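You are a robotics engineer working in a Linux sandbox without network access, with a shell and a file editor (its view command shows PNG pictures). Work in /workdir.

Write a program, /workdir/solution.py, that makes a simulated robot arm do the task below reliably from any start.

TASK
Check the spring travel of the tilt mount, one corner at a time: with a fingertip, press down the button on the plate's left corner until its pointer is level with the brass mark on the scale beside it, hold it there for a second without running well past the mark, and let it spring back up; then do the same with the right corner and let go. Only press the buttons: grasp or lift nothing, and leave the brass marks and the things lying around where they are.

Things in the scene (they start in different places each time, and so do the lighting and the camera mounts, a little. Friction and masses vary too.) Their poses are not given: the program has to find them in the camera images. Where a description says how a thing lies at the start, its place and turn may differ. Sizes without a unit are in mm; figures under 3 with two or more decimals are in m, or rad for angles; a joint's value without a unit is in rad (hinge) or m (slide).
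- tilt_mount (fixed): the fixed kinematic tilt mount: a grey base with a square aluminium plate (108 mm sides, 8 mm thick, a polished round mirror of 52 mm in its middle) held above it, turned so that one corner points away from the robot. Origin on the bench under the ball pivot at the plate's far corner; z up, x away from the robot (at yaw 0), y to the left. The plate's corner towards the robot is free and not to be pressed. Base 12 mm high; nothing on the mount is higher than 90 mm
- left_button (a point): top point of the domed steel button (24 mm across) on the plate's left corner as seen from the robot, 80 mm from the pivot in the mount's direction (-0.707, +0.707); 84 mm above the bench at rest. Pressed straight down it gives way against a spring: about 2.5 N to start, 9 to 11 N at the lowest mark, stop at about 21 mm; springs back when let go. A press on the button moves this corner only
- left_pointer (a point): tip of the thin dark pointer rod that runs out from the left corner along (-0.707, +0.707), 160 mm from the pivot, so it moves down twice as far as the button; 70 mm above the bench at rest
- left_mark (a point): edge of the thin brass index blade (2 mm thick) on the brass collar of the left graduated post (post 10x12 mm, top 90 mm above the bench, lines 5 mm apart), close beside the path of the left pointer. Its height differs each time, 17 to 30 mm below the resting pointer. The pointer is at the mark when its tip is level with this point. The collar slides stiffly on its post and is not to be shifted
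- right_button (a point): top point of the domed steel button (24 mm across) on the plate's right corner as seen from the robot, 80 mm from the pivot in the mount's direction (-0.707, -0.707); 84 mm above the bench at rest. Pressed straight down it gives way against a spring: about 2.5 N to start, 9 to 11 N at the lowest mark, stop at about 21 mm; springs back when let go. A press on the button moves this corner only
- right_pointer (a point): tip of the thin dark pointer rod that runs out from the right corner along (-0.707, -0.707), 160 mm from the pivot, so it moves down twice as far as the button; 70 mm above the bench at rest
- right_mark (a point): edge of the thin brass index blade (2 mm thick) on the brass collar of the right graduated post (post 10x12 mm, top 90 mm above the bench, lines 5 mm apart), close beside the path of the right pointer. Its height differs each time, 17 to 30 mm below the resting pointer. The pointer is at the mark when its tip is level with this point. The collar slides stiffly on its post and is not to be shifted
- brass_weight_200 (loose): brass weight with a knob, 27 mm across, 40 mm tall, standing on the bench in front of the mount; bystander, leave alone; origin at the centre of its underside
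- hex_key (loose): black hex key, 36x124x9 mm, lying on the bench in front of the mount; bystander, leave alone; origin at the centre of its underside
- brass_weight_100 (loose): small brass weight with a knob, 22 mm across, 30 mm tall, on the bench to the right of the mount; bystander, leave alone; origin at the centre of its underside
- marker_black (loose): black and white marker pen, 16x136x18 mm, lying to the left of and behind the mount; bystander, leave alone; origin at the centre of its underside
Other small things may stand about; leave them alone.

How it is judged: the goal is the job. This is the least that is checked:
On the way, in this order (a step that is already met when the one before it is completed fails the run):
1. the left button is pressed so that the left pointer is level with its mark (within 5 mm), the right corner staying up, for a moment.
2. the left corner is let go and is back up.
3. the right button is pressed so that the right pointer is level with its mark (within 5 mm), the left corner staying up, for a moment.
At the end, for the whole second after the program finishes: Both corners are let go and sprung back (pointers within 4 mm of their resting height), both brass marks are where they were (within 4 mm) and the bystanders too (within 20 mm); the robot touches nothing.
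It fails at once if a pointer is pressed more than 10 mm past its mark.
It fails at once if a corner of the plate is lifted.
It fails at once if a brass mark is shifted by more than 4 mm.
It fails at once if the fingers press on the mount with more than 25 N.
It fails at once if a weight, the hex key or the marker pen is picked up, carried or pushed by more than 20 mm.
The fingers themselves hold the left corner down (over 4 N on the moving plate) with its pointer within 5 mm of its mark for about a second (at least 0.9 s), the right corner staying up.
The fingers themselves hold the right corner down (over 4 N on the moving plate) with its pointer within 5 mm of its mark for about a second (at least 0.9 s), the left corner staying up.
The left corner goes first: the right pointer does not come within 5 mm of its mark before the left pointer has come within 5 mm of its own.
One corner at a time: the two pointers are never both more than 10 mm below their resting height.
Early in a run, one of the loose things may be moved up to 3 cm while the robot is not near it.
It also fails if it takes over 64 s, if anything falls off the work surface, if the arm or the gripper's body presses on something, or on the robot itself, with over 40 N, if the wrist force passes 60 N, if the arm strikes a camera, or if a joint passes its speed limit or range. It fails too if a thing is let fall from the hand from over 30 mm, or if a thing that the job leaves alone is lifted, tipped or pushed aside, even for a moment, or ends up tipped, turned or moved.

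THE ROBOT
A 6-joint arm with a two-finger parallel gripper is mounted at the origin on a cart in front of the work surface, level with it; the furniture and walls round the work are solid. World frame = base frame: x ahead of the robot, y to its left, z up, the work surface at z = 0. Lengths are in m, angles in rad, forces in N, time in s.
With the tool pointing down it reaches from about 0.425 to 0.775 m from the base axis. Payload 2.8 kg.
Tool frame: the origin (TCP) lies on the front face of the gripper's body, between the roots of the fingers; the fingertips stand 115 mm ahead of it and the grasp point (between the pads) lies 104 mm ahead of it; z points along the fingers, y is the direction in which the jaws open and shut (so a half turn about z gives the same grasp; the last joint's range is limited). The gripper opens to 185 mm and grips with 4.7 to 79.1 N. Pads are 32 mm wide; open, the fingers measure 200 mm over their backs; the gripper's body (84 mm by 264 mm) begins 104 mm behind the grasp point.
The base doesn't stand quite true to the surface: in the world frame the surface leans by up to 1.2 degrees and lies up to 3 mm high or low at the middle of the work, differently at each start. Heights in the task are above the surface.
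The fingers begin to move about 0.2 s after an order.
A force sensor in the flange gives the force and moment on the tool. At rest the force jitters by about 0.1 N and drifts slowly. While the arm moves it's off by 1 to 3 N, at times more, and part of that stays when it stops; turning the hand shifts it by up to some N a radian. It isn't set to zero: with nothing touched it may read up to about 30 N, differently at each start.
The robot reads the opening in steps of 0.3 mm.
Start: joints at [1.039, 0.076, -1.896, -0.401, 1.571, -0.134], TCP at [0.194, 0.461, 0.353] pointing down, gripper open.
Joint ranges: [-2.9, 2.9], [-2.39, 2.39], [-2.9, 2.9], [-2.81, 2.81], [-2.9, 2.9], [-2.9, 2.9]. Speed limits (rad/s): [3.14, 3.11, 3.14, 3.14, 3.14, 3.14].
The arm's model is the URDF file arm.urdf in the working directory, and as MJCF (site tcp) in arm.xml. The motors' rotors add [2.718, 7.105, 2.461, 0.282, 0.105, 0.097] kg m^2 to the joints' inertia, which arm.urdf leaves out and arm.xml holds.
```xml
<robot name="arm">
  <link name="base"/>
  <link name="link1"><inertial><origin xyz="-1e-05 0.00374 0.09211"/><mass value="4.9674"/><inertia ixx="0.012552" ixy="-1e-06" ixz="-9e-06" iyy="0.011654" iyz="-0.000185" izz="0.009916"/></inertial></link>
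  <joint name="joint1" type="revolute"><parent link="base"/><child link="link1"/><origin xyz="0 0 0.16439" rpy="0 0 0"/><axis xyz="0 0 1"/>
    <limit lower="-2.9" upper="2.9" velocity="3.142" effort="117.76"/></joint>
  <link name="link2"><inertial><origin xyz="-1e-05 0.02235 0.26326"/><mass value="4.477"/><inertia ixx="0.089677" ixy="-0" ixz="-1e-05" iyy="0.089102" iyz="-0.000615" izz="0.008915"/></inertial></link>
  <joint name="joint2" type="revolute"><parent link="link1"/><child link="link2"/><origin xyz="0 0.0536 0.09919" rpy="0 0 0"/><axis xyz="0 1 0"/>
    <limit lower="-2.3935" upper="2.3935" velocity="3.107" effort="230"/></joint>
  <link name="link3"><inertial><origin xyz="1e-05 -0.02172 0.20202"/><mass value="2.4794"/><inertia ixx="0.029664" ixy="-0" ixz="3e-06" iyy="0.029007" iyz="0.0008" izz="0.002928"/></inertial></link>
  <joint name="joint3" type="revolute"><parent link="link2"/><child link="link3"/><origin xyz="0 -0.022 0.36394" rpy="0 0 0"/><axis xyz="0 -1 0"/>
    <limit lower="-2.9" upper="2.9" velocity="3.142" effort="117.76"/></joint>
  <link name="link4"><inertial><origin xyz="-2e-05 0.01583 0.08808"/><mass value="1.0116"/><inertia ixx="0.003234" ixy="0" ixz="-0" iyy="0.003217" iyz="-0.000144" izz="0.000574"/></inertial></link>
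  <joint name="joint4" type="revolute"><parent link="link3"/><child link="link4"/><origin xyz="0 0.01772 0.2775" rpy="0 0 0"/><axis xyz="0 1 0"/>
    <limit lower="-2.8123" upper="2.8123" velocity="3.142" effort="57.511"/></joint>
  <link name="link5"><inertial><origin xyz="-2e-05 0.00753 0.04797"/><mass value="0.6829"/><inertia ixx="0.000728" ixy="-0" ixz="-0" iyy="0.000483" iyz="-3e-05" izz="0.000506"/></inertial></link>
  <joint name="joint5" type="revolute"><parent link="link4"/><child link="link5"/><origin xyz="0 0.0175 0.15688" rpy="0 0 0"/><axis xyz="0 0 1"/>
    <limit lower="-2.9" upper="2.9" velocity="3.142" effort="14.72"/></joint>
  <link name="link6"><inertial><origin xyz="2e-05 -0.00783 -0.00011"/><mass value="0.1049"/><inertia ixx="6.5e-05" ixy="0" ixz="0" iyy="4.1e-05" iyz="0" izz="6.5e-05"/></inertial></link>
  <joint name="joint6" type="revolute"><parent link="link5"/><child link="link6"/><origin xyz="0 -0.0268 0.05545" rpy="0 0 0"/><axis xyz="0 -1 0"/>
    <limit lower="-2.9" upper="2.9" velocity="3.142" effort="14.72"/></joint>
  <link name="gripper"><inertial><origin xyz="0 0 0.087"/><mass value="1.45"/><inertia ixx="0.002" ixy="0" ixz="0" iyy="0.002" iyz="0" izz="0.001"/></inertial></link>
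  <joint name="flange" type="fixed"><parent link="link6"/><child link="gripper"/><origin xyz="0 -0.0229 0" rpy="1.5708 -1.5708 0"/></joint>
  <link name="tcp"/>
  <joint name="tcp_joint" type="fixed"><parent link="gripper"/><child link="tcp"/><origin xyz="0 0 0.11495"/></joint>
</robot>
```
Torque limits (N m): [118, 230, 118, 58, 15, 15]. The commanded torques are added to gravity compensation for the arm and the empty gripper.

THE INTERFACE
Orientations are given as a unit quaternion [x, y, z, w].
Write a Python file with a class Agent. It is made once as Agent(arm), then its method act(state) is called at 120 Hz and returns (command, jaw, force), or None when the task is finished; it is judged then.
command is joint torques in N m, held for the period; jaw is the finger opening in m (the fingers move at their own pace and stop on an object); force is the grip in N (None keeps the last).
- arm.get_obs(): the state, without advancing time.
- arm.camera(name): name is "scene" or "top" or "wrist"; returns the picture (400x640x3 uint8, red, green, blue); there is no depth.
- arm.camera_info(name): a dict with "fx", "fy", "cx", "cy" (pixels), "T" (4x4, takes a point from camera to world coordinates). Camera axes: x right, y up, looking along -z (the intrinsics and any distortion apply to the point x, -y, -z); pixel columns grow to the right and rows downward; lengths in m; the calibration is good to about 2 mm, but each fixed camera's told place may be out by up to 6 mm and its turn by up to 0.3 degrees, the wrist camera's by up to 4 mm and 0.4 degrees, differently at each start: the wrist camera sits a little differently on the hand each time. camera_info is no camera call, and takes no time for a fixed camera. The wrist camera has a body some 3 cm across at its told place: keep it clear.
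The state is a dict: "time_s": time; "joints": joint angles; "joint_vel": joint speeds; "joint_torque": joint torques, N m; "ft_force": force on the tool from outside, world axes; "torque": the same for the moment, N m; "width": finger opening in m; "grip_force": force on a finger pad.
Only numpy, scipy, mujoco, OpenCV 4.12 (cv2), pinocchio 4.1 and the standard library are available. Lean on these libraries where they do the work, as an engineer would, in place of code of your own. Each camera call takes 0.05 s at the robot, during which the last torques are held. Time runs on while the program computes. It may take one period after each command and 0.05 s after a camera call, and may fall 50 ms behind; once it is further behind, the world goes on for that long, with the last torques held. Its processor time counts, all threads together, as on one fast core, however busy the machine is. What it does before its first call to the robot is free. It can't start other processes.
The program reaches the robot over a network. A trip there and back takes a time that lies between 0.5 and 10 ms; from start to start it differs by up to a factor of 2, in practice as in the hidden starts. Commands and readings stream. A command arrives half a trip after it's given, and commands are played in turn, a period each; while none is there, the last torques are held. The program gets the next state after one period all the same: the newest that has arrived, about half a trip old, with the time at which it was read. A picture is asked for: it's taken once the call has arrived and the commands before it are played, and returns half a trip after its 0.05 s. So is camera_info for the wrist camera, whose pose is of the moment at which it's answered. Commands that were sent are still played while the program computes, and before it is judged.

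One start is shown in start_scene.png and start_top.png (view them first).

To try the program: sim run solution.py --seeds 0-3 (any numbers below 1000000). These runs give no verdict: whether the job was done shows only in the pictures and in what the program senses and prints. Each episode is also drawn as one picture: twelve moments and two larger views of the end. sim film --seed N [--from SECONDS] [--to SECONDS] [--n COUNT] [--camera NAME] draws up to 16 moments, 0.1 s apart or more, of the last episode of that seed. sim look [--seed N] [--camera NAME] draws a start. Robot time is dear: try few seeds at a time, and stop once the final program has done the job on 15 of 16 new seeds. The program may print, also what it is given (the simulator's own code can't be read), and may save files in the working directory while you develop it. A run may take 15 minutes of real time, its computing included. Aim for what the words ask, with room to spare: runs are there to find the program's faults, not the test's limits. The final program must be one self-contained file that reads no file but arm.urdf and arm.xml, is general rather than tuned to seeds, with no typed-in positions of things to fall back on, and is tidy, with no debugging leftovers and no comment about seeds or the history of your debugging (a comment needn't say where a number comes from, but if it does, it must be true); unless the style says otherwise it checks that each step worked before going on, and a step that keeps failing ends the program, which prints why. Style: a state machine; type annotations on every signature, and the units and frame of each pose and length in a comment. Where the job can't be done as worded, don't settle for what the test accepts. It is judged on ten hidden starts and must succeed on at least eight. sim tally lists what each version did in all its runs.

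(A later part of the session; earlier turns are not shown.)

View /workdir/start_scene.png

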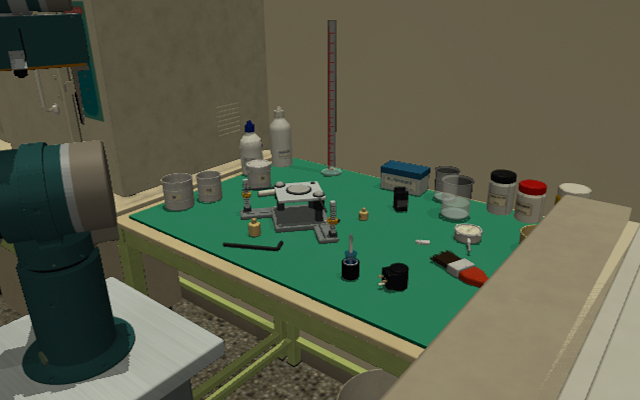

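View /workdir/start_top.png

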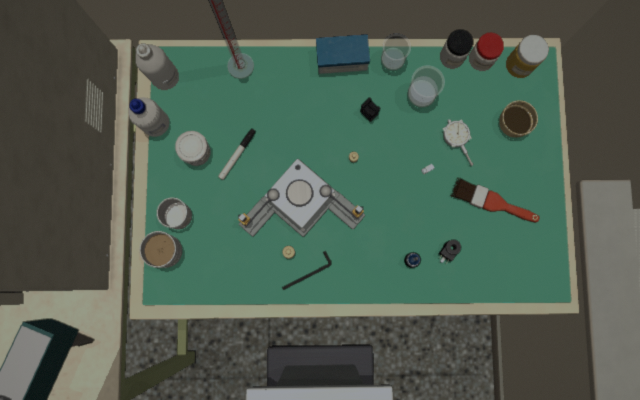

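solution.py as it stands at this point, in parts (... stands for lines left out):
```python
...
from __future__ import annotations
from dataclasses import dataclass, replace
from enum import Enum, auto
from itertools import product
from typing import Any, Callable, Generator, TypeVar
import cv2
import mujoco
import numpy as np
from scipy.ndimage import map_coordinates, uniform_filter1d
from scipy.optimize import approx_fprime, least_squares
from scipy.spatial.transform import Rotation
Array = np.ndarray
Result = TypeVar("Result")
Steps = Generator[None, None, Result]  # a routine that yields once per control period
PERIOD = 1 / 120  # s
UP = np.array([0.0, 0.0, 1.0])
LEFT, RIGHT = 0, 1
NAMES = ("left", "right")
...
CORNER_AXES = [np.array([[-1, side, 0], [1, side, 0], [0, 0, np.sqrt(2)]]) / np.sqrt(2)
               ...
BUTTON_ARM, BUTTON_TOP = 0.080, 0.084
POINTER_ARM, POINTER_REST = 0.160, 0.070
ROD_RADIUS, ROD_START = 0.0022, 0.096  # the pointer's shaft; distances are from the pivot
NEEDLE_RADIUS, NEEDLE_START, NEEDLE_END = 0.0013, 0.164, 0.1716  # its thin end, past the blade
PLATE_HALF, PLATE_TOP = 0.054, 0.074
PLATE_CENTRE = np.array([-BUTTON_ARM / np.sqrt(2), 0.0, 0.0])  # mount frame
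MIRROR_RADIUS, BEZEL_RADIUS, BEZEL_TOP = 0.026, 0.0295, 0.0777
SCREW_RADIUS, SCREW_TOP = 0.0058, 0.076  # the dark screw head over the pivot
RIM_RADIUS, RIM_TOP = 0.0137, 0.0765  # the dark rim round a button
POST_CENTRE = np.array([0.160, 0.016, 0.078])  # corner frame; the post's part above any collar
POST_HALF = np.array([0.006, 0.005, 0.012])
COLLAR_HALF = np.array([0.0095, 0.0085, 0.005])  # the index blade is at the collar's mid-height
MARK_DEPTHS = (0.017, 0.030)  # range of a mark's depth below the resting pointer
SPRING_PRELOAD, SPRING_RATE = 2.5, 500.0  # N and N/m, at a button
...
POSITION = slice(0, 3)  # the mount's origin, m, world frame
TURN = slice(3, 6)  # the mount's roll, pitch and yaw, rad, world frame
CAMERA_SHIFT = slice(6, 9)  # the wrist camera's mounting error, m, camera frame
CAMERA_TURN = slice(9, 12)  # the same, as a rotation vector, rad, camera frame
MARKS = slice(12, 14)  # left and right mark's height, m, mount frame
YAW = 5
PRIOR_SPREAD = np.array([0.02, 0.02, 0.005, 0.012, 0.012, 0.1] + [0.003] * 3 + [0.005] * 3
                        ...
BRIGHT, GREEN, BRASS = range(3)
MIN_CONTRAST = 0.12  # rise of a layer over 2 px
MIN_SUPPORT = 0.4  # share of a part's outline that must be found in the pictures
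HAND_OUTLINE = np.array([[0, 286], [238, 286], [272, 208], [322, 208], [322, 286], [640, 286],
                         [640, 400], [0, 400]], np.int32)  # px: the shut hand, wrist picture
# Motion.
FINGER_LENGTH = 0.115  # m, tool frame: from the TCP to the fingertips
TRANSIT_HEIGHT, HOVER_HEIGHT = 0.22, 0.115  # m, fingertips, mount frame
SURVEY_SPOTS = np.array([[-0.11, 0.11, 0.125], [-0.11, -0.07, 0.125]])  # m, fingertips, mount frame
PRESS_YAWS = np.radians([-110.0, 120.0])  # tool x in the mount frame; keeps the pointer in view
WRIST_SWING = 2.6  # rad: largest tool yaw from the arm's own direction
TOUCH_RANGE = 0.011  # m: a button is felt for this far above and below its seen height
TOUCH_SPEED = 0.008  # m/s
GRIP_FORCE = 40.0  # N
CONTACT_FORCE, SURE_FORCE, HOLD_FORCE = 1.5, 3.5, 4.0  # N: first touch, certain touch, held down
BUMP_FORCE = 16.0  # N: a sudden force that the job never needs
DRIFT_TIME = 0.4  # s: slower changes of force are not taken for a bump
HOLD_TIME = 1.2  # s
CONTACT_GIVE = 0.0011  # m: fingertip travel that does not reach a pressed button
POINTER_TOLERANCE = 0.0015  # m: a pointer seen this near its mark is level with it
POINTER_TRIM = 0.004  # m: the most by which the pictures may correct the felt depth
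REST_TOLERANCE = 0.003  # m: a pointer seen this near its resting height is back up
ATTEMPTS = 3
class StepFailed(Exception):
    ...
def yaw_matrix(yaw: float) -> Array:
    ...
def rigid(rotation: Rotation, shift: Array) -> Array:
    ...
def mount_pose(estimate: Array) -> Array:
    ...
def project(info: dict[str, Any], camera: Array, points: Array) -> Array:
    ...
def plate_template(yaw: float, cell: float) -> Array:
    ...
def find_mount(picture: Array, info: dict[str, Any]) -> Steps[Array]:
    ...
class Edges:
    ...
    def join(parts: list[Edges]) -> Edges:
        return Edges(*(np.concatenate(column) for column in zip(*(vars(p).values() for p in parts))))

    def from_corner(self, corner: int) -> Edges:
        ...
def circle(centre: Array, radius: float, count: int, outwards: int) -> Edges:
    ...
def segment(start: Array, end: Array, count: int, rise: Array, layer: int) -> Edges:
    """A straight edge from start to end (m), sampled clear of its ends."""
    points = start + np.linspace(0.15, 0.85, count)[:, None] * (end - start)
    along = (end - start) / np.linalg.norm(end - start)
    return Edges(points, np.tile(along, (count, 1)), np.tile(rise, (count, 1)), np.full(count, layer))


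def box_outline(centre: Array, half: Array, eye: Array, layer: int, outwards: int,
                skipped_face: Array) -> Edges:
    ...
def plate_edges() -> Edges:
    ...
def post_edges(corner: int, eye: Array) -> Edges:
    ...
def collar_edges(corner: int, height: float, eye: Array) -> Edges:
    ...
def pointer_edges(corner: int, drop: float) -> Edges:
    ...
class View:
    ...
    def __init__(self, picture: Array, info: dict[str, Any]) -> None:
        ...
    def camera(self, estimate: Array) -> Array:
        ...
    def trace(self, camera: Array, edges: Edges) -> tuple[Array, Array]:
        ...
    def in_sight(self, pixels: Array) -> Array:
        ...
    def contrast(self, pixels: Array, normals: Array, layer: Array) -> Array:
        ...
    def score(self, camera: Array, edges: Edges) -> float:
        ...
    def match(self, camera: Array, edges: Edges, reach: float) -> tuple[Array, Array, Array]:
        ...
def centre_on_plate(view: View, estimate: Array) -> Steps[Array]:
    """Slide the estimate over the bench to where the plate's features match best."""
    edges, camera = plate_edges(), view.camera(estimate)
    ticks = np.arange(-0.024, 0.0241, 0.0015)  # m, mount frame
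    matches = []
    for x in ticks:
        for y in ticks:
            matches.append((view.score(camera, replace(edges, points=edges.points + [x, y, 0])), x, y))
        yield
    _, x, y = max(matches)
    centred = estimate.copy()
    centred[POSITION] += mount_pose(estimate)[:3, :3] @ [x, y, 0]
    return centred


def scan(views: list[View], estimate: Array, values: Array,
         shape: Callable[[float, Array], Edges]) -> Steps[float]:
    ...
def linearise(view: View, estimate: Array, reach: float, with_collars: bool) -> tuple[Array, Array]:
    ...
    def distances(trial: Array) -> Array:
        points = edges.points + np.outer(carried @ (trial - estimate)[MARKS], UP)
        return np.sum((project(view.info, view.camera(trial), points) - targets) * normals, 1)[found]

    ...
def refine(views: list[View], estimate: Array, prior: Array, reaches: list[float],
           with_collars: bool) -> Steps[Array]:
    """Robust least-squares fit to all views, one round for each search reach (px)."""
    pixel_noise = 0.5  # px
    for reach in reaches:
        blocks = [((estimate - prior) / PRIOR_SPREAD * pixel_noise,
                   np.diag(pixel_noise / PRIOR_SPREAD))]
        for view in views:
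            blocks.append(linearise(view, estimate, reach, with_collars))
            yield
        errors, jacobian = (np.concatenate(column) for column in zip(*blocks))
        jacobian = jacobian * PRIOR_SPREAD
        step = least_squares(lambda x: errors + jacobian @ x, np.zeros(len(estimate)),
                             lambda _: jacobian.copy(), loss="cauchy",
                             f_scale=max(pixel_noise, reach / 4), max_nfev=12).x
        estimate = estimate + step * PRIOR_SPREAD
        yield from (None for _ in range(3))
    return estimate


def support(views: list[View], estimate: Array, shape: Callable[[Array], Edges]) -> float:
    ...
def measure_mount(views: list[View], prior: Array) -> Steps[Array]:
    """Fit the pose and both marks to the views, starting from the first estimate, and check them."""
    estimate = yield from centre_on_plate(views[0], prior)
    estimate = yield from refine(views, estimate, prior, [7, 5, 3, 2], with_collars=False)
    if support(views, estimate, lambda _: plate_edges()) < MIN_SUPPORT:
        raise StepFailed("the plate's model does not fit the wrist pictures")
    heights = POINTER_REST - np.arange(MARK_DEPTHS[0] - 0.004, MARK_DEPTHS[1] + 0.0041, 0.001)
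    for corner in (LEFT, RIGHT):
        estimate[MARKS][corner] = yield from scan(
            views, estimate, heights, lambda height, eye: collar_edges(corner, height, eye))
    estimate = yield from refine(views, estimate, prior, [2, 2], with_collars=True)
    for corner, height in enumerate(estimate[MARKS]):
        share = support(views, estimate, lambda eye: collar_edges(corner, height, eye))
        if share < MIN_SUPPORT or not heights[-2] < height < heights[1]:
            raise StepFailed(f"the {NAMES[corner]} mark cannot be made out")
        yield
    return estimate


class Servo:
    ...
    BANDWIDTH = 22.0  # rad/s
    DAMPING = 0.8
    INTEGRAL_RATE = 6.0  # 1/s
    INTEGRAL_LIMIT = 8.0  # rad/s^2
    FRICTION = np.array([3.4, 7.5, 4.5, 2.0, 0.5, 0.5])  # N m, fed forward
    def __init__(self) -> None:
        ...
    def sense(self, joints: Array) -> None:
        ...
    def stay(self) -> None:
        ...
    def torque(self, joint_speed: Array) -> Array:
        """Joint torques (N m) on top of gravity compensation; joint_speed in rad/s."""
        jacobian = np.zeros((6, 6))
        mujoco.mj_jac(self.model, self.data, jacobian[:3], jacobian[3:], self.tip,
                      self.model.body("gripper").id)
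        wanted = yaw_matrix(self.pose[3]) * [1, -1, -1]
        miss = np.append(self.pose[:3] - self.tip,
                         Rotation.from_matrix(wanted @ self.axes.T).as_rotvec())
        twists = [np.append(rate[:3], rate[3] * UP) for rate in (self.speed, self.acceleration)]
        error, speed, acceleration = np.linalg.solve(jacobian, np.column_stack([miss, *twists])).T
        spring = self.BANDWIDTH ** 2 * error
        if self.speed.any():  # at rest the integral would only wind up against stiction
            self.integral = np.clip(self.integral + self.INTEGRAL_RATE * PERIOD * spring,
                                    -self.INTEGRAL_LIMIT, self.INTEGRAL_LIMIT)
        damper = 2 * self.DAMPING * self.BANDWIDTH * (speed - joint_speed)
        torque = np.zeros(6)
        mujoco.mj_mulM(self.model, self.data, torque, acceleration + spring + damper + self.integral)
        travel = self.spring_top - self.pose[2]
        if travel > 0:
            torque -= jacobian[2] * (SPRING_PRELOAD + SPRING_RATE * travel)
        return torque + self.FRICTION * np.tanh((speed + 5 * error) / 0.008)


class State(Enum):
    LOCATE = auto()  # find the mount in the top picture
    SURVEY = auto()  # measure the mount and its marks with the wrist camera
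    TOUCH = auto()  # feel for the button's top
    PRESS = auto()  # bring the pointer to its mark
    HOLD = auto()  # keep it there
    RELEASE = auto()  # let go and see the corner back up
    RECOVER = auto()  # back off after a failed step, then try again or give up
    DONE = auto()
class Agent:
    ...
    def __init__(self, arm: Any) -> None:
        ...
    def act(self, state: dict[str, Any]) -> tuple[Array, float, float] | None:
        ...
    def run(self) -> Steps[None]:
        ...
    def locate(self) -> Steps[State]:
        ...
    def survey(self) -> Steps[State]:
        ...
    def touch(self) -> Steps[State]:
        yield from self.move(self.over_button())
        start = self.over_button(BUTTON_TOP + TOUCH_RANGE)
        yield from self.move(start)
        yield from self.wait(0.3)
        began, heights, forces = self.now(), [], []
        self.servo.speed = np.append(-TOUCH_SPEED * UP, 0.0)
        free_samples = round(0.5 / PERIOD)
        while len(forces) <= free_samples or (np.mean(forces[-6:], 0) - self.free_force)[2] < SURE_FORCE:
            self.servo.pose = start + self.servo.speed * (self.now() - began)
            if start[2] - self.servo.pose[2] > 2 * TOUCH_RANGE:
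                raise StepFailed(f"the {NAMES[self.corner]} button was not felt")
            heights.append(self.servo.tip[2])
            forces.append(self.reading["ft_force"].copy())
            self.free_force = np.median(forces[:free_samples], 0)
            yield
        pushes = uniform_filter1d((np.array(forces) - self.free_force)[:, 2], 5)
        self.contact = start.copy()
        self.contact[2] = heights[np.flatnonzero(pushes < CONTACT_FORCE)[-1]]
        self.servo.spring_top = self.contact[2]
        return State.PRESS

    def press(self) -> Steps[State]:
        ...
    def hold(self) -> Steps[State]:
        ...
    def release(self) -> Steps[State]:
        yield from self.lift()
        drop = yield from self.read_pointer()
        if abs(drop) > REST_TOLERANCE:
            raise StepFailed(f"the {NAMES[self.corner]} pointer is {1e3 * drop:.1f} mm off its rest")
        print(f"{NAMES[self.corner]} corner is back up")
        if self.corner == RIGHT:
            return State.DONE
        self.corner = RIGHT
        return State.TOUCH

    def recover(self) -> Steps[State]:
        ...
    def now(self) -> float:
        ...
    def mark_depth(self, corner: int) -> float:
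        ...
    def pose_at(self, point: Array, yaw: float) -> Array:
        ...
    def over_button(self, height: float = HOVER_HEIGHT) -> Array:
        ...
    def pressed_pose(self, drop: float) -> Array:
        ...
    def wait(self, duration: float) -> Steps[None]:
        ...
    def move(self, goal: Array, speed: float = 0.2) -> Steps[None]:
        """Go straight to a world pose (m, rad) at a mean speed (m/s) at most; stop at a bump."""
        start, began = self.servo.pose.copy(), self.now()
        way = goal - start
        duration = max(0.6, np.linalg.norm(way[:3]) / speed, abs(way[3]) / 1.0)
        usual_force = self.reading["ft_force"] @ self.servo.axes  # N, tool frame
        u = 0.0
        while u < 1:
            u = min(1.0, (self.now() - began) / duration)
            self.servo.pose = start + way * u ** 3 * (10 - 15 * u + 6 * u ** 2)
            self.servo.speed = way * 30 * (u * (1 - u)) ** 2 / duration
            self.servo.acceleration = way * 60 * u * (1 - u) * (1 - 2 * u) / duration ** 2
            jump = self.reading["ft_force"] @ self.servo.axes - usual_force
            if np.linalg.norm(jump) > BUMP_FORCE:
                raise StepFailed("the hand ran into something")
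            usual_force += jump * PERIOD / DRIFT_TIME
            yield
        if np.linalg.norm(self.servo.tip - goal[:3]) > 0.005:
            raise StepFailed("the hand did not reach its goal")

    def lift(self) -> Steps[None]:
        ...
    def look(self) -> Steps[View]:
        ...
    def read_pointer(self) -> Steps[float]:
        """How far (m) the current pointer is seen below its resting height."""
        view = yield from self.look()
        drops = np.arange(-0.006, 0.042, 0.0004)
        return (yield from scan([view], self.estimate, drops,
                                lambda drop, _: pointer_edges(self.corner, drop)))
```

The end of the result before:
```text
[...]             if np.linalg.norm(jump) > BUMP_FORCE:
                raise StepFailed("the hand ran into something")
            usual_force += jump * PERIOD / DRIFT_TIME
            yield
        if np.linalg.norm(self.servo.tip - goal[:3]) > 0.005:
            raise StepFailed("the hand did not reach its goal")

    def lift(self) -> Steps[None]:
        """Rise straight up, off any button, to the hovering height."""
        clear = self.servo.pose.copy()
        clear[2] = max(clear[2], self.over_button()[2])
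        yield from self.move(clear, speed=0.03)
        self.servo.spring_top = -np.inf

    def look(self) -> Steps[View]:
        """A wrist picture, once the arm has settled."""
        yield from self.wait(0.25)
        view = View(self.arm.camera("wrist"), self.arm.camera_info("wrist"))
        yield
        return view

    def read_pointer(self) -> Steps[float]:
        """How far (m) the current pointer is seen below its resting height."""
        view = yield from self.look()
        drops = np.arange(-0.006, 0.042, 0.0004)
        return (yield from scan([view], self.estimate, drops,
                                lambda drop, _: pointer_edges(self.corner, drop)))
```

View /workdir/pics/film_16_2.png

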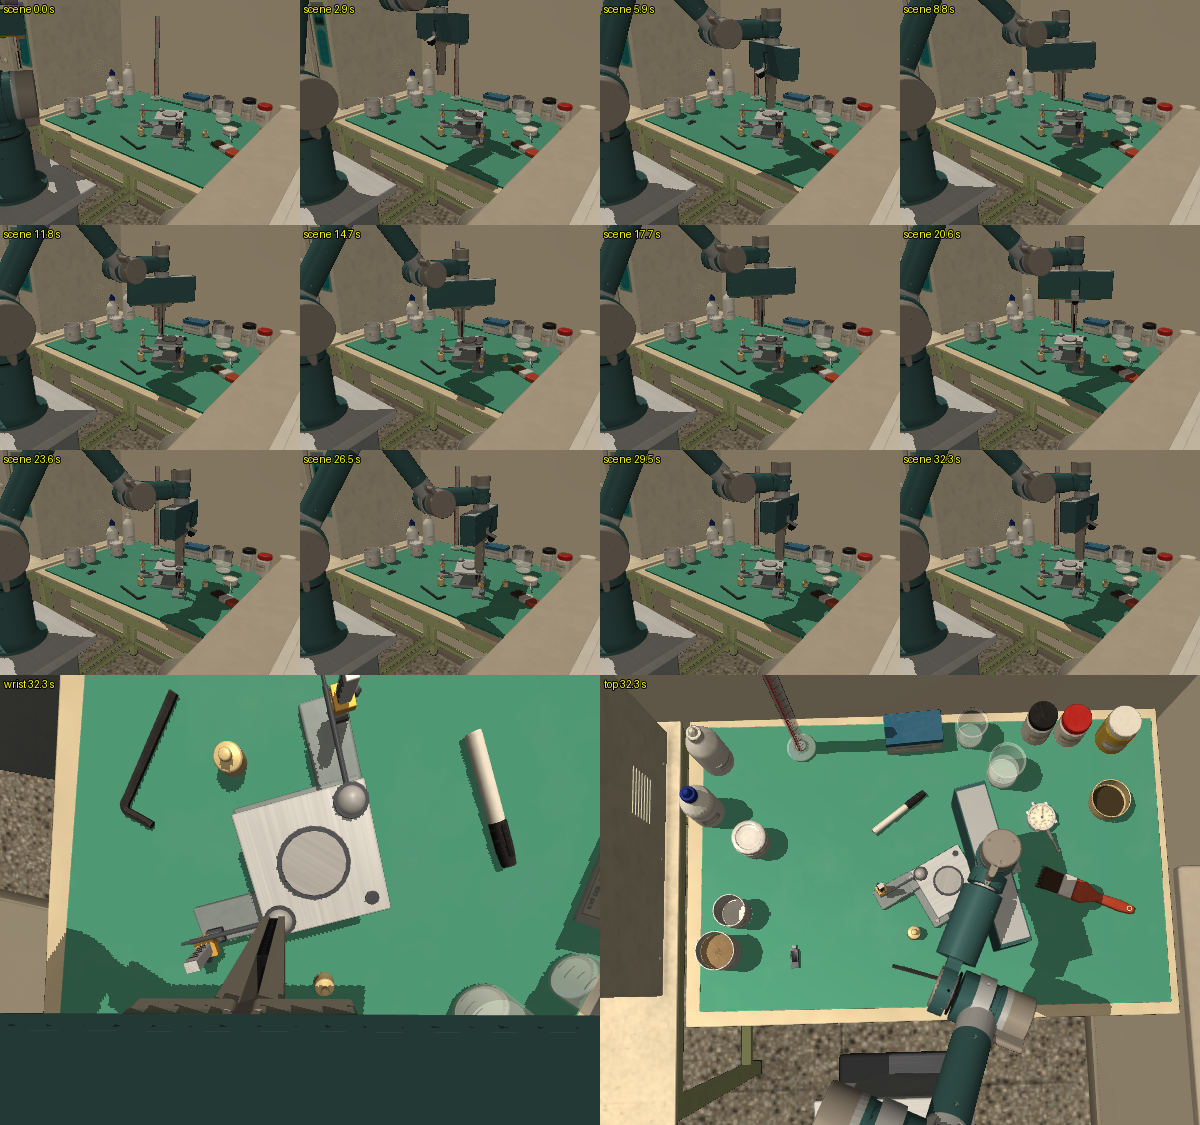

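```bash
cd /workdir; python - <<'E'
s=open('solution.py').read()
def rep(a,b):
    global s
    assert s.count(a)==1,a
    s=s.replace(a,b)
rep("        return Edges(*(np.concatenate(column) for column in zip(*(vars(p).values() for p in parts))))","        columns = zip(*(vars(part).values() for part in parts))\n        return Edges(*map(np.concatenate, columns))")
rep("    return Edges(points, np.tile(along, (count, 1)), np.tile(rise, (count, 1)), np.full(count, layer))","    return Edges(points, np.tile(along, (count, 1)), np.tile(rise, (count, 1)),\n                 np.full(count, layer))")
rep("            matches.append((view.score(camera, replace(edges, points=edges.points + [x, y, 0])), x, y))","            shifted = replace(edges, points=edges.points + [x, y, 0])\n            matches.append((view.score(camera, shifted), x, y))")
rep("        return np.sum((project(view.info, view.camera(trial), points) - targets) * normals, 1)[found]","        pixels = project(view.info, view.camera(trial), points)\n        return np.sum((pixels - targets) * normals, 1)[found]")
rep("Fit the pose and both marks to the views, starting from the first estimate, and check them.","Fit the pose and both marks to the views, starting from the prior, and check the fit.")
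rep("        mujoco.mj_mulM(self.model, self.data, torque, acceleration + spring + damper + self.integral)","        demand = acceleration + spring + damper + self.integral  # rad/s^2\n        mujoco.mj_mulM(self.model, self.data, torque, demand)")
rep("        yield from (None for _ in range(3))\n","        yield from [None] * 3  # idle periods in which the controller catches up\n")
rep("        began, heights, forces = self.now(), [], []\n","        began, heights, forces = self.now(), [], []  # s; m and N, world frame\n")
rep("""        while len(forces) <= free_samples or (np.mean(forces[-6:], 0) - self.free_force)[2] < SURE_FORCE:
""","""        push = 0.0  # N
        while len(forces) <= free_samples or push < SURE_FORCE:
""")
rep("""np.median(forces[:free_samples], 0)
""","""np.median(forces[:free_samples], 0)
            push = (np.mean(forces[-6:], 0) - self.free_force)[2]
""")
rep("pointer is {1e3 * drop:.1f} mm off its rest","pointer is still {1e3 * drop:.1f} mm down".replace("is still","stays"))
rep("""        duration = max(0.6, np.linalg.norm(way[:3]) / speed, abs(way[3]) / 1.0)
""","""        duration = max(SHORTEST_MOVE, np.linalg.norm(way[:3]) / speed, abs(way[3]) / TURN_SPEED)
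""")
rep("TOUCH_SPEED = 0.008  # m/s\n","TOUCH_SPEED = 0.008  # m/s\nTURN_SPEED = 1.0  # rad/s, mean over a move\nSHORTEST_MOVE = 0.6  # s\nARRIVAL_TOLERANCE = 0.005  # m\n")
rep("goal[:3]) > 0.005","goal[:3]) > ARRIVAL_TOLERANCE")
rep("0.042, 0.0004)\n","0.042, 0.0004)  # m: from above the rest to the stop\n")
rep("    for corner in (LEFT, RIGHT):\n        estimate[MARKS]","    for corner in (LEFT, RIGHT):\n        estimate[MARKS]")
rep("    heights = POINTER_REST - np.arange(MARK_DEPTHS[0] - 0.004, MARK_DEPTHS[1] + 0.0041, 0.001)\n","    depths = np.arange(MARK_DEPTHS[0] - 0.004, MARK_DEPTHS[1] + 0.0041, 0.001)  # m\n    heights = POINTER_REST - depths  # m, mount frame\n")
open('solution.py','w').write(s)
E
awk 'length>100{print FILENAME": "FNR": "length}' solution.py; sim run solution.py --seeds 100-105
```

```text
seed 100: ran (31.37 s)
  peaks (forces smoothed over 0.04 s; joint_speed as a share of its limit): {'wrist_N': 6.83, 'joint_speed': 0.66}
  printed:
    marks 16.3 mm (left) and 16.6 mm (right) below the resting pointers
    left pointer seen -0.5 mm above its mark
    left corner held with 6.7 N
    left corner is back up
    right pointer seen +0.2 mm above its mark
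    right corner held with 6.7 N
    right corner is back up
seed 101: ran (32.21 s)
  peaks (forces smoothed over 0.04 s; joint_speed as a share of its limit): {'wrist_N': 9.33, 'joint_speed': 0.68}
  printed:
    marks 22.9 mm (left) and 24.4 mm (right) below the resting pointers
    left pointer seen -0.7 mm above its mark
    left corner held with 8.0 N
    left corner is back up
    right pointer seen +0.8 mm above its mark
    right corner held with 8.4 N
    right corner is back up
seed 102: ran (30.92 s)
  peaks (forces smoothed over 0.04 s; joint_speed as a share of its limit): {'wrist_N': 9.53, 'joint_speed': 0.66}
  printed:
    marks 17.0 mm (left) and 27.3 mm (right) below the resting pointers
    left pointer seen -0.2 mm above its mark
    left corner held with 6.7 N
    left corner is back up
    right pointer seen +0.9 mm above its mark
    right corner held with 9.2 N
    right corner is back up
seed 103: ran (32.67 s)
  peaks (forces smoothed over 0.04 s; joint_speed as a share of its limit): {'wrist_N': 10.61, 'joint_speed': 0.67}
  printed:
    marks 26.2 mm (left) and 28.7 mm (right) below the resting pointers
    left pointer seen +0.2 mm above its mark
    left corner held with 9.0 N
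    left corner is back up
    right pointer seen +0.7 mm above its mark
    right corner held with 10.0 N
    right corner is back up
seed 104: ran (32.14 s)
  peaks (forces smoothed over 0.04 s; joint_speed as a share of its limit): {'wrist_N': 9.0, 'joint_speed': 0.66}
  printed:
    marks 21.6 mm (left) and 25.8 mm (right) below the resting pointers
    left pointer seen +0.4 mm above its mark
    left corner held with 7.6 N
    left corner is back up
    right pointer seen +0.6 mm above its mark
    right corner held with 8.9 N
    right corner is back up
seed 105: ran (31.19 s)
  peaks (forces smoothed over 0.04 s; joint_speed as a share of its limit): {'wrist_N': 7.95, 'joint_speed': 0.67}
  printed:
    marks 19.4 mm (left) and 21.4 mm (right) below the resting pointers
    left pointer seen +0.2 mm above its mark
    left corner held with 7.4 N
    left corner is back up
    right pointer seen -0.2 mm above its mark
    right corner held with 7.7 N
    right corner is back up
seed 100 drawn, picture: /workdir/pics/film_22_100.png
seed 101 drawn, picture: /workdir/pics/film_22_101.png
seed 102 drawn, picture: /workdir/pics/film_22_102.png
seed 103 drawn, picture: /workdir/pics/film_22_103.png
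seed 104 drawn, picture: /workdir/pics/film_22_104.png
seed 105 drawn, picture: /workdir/pics/film_22_105.png
6 run
```

```bash
cd /workdir; sim run solution.py --seeds 106-115 | grep -v "back up$" ; sim tally
```

```text
seed 106: ran (32.68 s)
  peaks (forces smoothed over 0.04 s; joint_speed as a share of its limit): {'wrist_N': 9.61, 'joint_speed': 0.67}
  printed:
    marks 28.5 mm (left) and 25.9 mm (right) below the resting pointers
    left pointer seen +0.9 mm above its mark
    left corner held with 9.4 N
    right pointer seen +0.7 mm above its mark
    right corner held with 9.0 N
seed 107: ran (31.72 s)
  peaks (forces smoothed over 0.04 s; joint_speed as a share of its limit): {'wrist_N': 9.05, 'joint_speed': 0.67}
  printed:
    marks 25.1 mm (left) and 17.2 mm (right) below the resting pointers
    left pointer seen -0.1 mm above its mark
    left corner held with 8.8 N
    right pointer seen -0.0 mm above its mark
    right corner held with 7.0 N
seed 108: ran (31.51 s)
  peaks (forces smoothed over 0.04 s; joint_speed as a share of its limit): {'wrist_N': 9.61, 'joint_speed': 0.66}
  printed:
    marks 28.3 mm (left) and 21.8 mm (right) below the resting pointers
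    left pointer seen +1.1 mm above its mark
    left corner held with 9.9 N
    right pointer seen +0.2 mm above its mark
    right corner held with 8.2 N
seed 109: ran (32.4 s)
  peaks (forces smoothed over 0.04 s; joint_speed as a share of its limit): {'wrist_N': 9.5, 'joint_speed': 0.66}
  printed:
    marks 22.2 mm (left) and 28.0 mm (right) below the resting pointers
    left pointer seen -0.2 mm above its mark
    left corner held with 8.4 N
    right pointer seen +1.2 mm above its mark
    right corner held with 9.7 N
seed 110: ran (31.48 s)
  peaks (forces smoothed over 0.04 s; joint_speed as a share of its limit): {'wrist_N': 7.6, 'joint_speed': 0.67}
  printed:
    marks 18.4 mm (left) and 18.5 mm (right) below the resting pointers
    left pointer seen -0.0 mm above its mark
    left corner held with 7.4 N
    right pointer seen -0.3 mm above its mark
    right corner held with 7.4 N
seed 111: ran (31.51 s)
  peaks (forces smoothed over 0.04 s; joint_speed as a share of its limit): {'wrist_N': 8.27, 'joint_speed': 0.68}
  printed:
    marks 17.6 mm (left) and 22.7 mm (right) below the resting pointers
    left pointer seen +0.4 mm above its mark
    left corner held with 7.2 N
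    right pointer seen -0.5 mm above its mark
    right corner held with 8.1 N
seed 112: ran (32.67 s)
  peaks (forces smoothed over 0.04 s; joint_speed as a share of its limit): {'wrist_N': 10.37, 'joint_speed': 0.65}
  printed:
    marks 27.7 mm (left) and 24.9 mm (right) below the resting pointers
    left pointer seen +0.5 mm above its mark
    left corner held with 9.5 N
    right pointer seen +1.3 mm above its mark
    right corner held with 8.4 N
seed 113: ran (31.91 s)
  peaks (forces smoothed over 0.04 s; joint_speed as a share of its limit): {'wrist_N': 9.9, 'joint_speed': 0.68}
  printed:
    marks 17.9 mm (left) and 26.7 mm (right) below the resting pointers
    left pointer seen -0.1 mm above its mark
    left corner held with 7.1 N
    right pointer seen +1.1 mm above its mark
    right corner held with 9.3 N
seed 114: ran (31.34 s)
  peaks (forces smoothed over 0.04 s; joint_speed as a share of its limit): {'wrist_N': 8.23, 'joint_speed': 0.68}
  printed:
    marks 22.4 mm (left) and 18.2 mm (right) below the resting pointers
    left pointer seen +0.4 mm above its mark
    left corner held with 8.3 N
    right pointer seen -0.2 mm above its mark
    right corner held with 7.0 N
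seed 115: ran (31.6 s)
  peaks (forces smoothed over 0.04 s; joint_speed as a share of its limit): {'wrist_N': 9.21, 'joint_speed': 0.67}
  printed:
    marks 26.0 mm (left) and 23.6 mm (right) below the resting pointers
    left pointer seen +0.8 mm above its mark
    left corner held with 9.1 N
    right pointer seen +0.4 mm above its mark
    right corner held with 8.7 N
seed 106 drawn, picture: /workdir/pics/film_32_106.png
seed 107 drawn, picture: /workdir/pics/film_32_107.png
seed 108 drawn, picture: /workdir/pics/film_32_108.png
seed 109 drawn, picture: /workdir/pics/film_32_109.png
seed 110 drawn, picture: /workdir/pics/film_32_110.png
seed 111 drawn, picture: /workdir/pics/film_32_111.png
seed 112 drawn, picture: /workdir/pics/film_32_112.png
seed 113 drawn, picture: /workdir/pics/film_32_113.png
seed 114 drawn, picture: /workdir/pics/film_32_114.png
seed 115 drawn, picture: /workdir/pics/film_32_115.png
10 run
version 1, dev/grab.py: 6 runs, on seeds 0-5; peak wrist force 0 N, highest fall 0 mm, largest shift of a thing to be left alone 0 mm
version 2, dev/ex1.py: 1 runs, on seeds 0; peak wrist force 2 N, highest fall 0 mm, largest shift of a thing to be left alone 0 mm
version 3, dev/ex2.py: 1 runs, on seeds 0; peak wrist force 27 N, highest fall 0 mm, largest shift of a thing to be left alone 0 mm
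version 4, dev/logged.py: 4 runs, on seeds 0-3; peak wrist force 14 N, highest fall 0 mm, largest shift of a thing to be left alone 0 mm
version 5, dev/logged.py: 4 runs, on seeds 2-5; peak wrist force 10 N, highest fall 0 mm, largest shift of a thing to be left alone 0 mm
version 6, solution.py as it stands: 16 runs, on seeds 100-115; peak wrist force 11 N, highest fall 0 mm, largest shift of a thing to be left alone 0 mm
```

```bash
cd /workdir; sim film --seed 112 --from 11 --to 32.6 --n 16 --camera wrist; python -m pyflakes solution.py 2>&1 | head; grep -n -i "seed\|debug" solution.py; ls -t pics | head -1
```

View /workdir/pics/film_32_112.png

```text
picture: /workdir/pics/part_0_112.png
part_0_112.png
```

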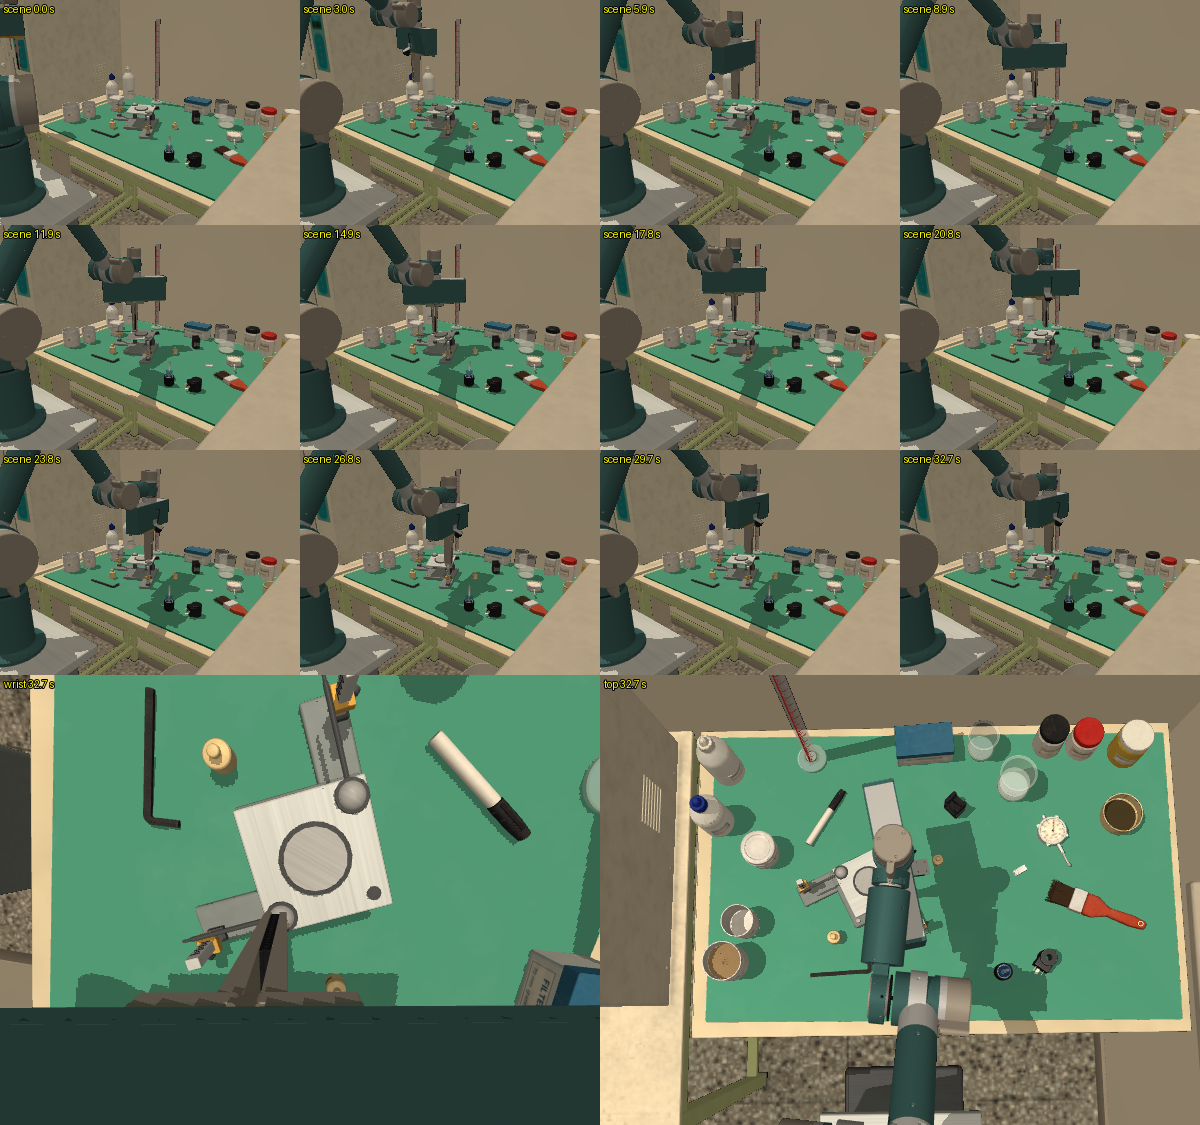

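View /workdir/pics/part_0_112.png

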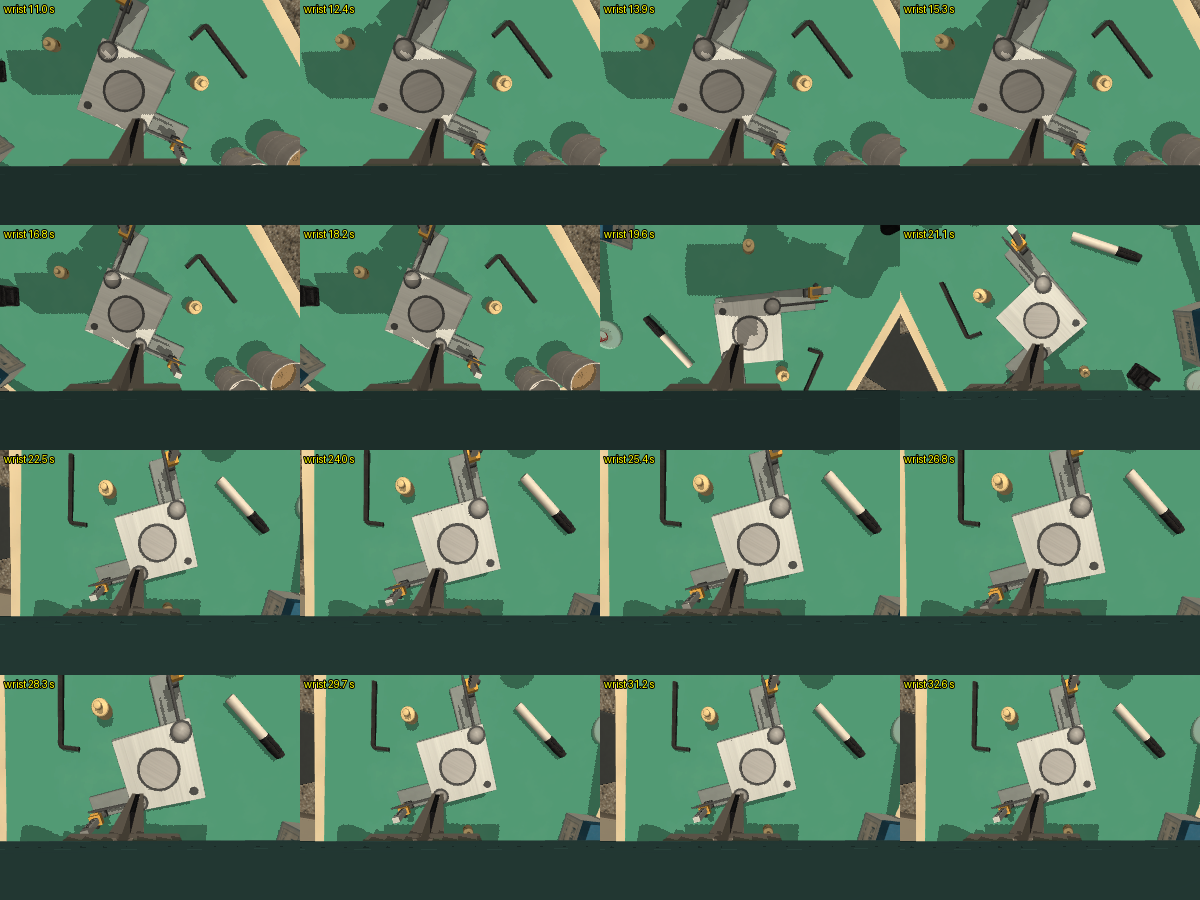

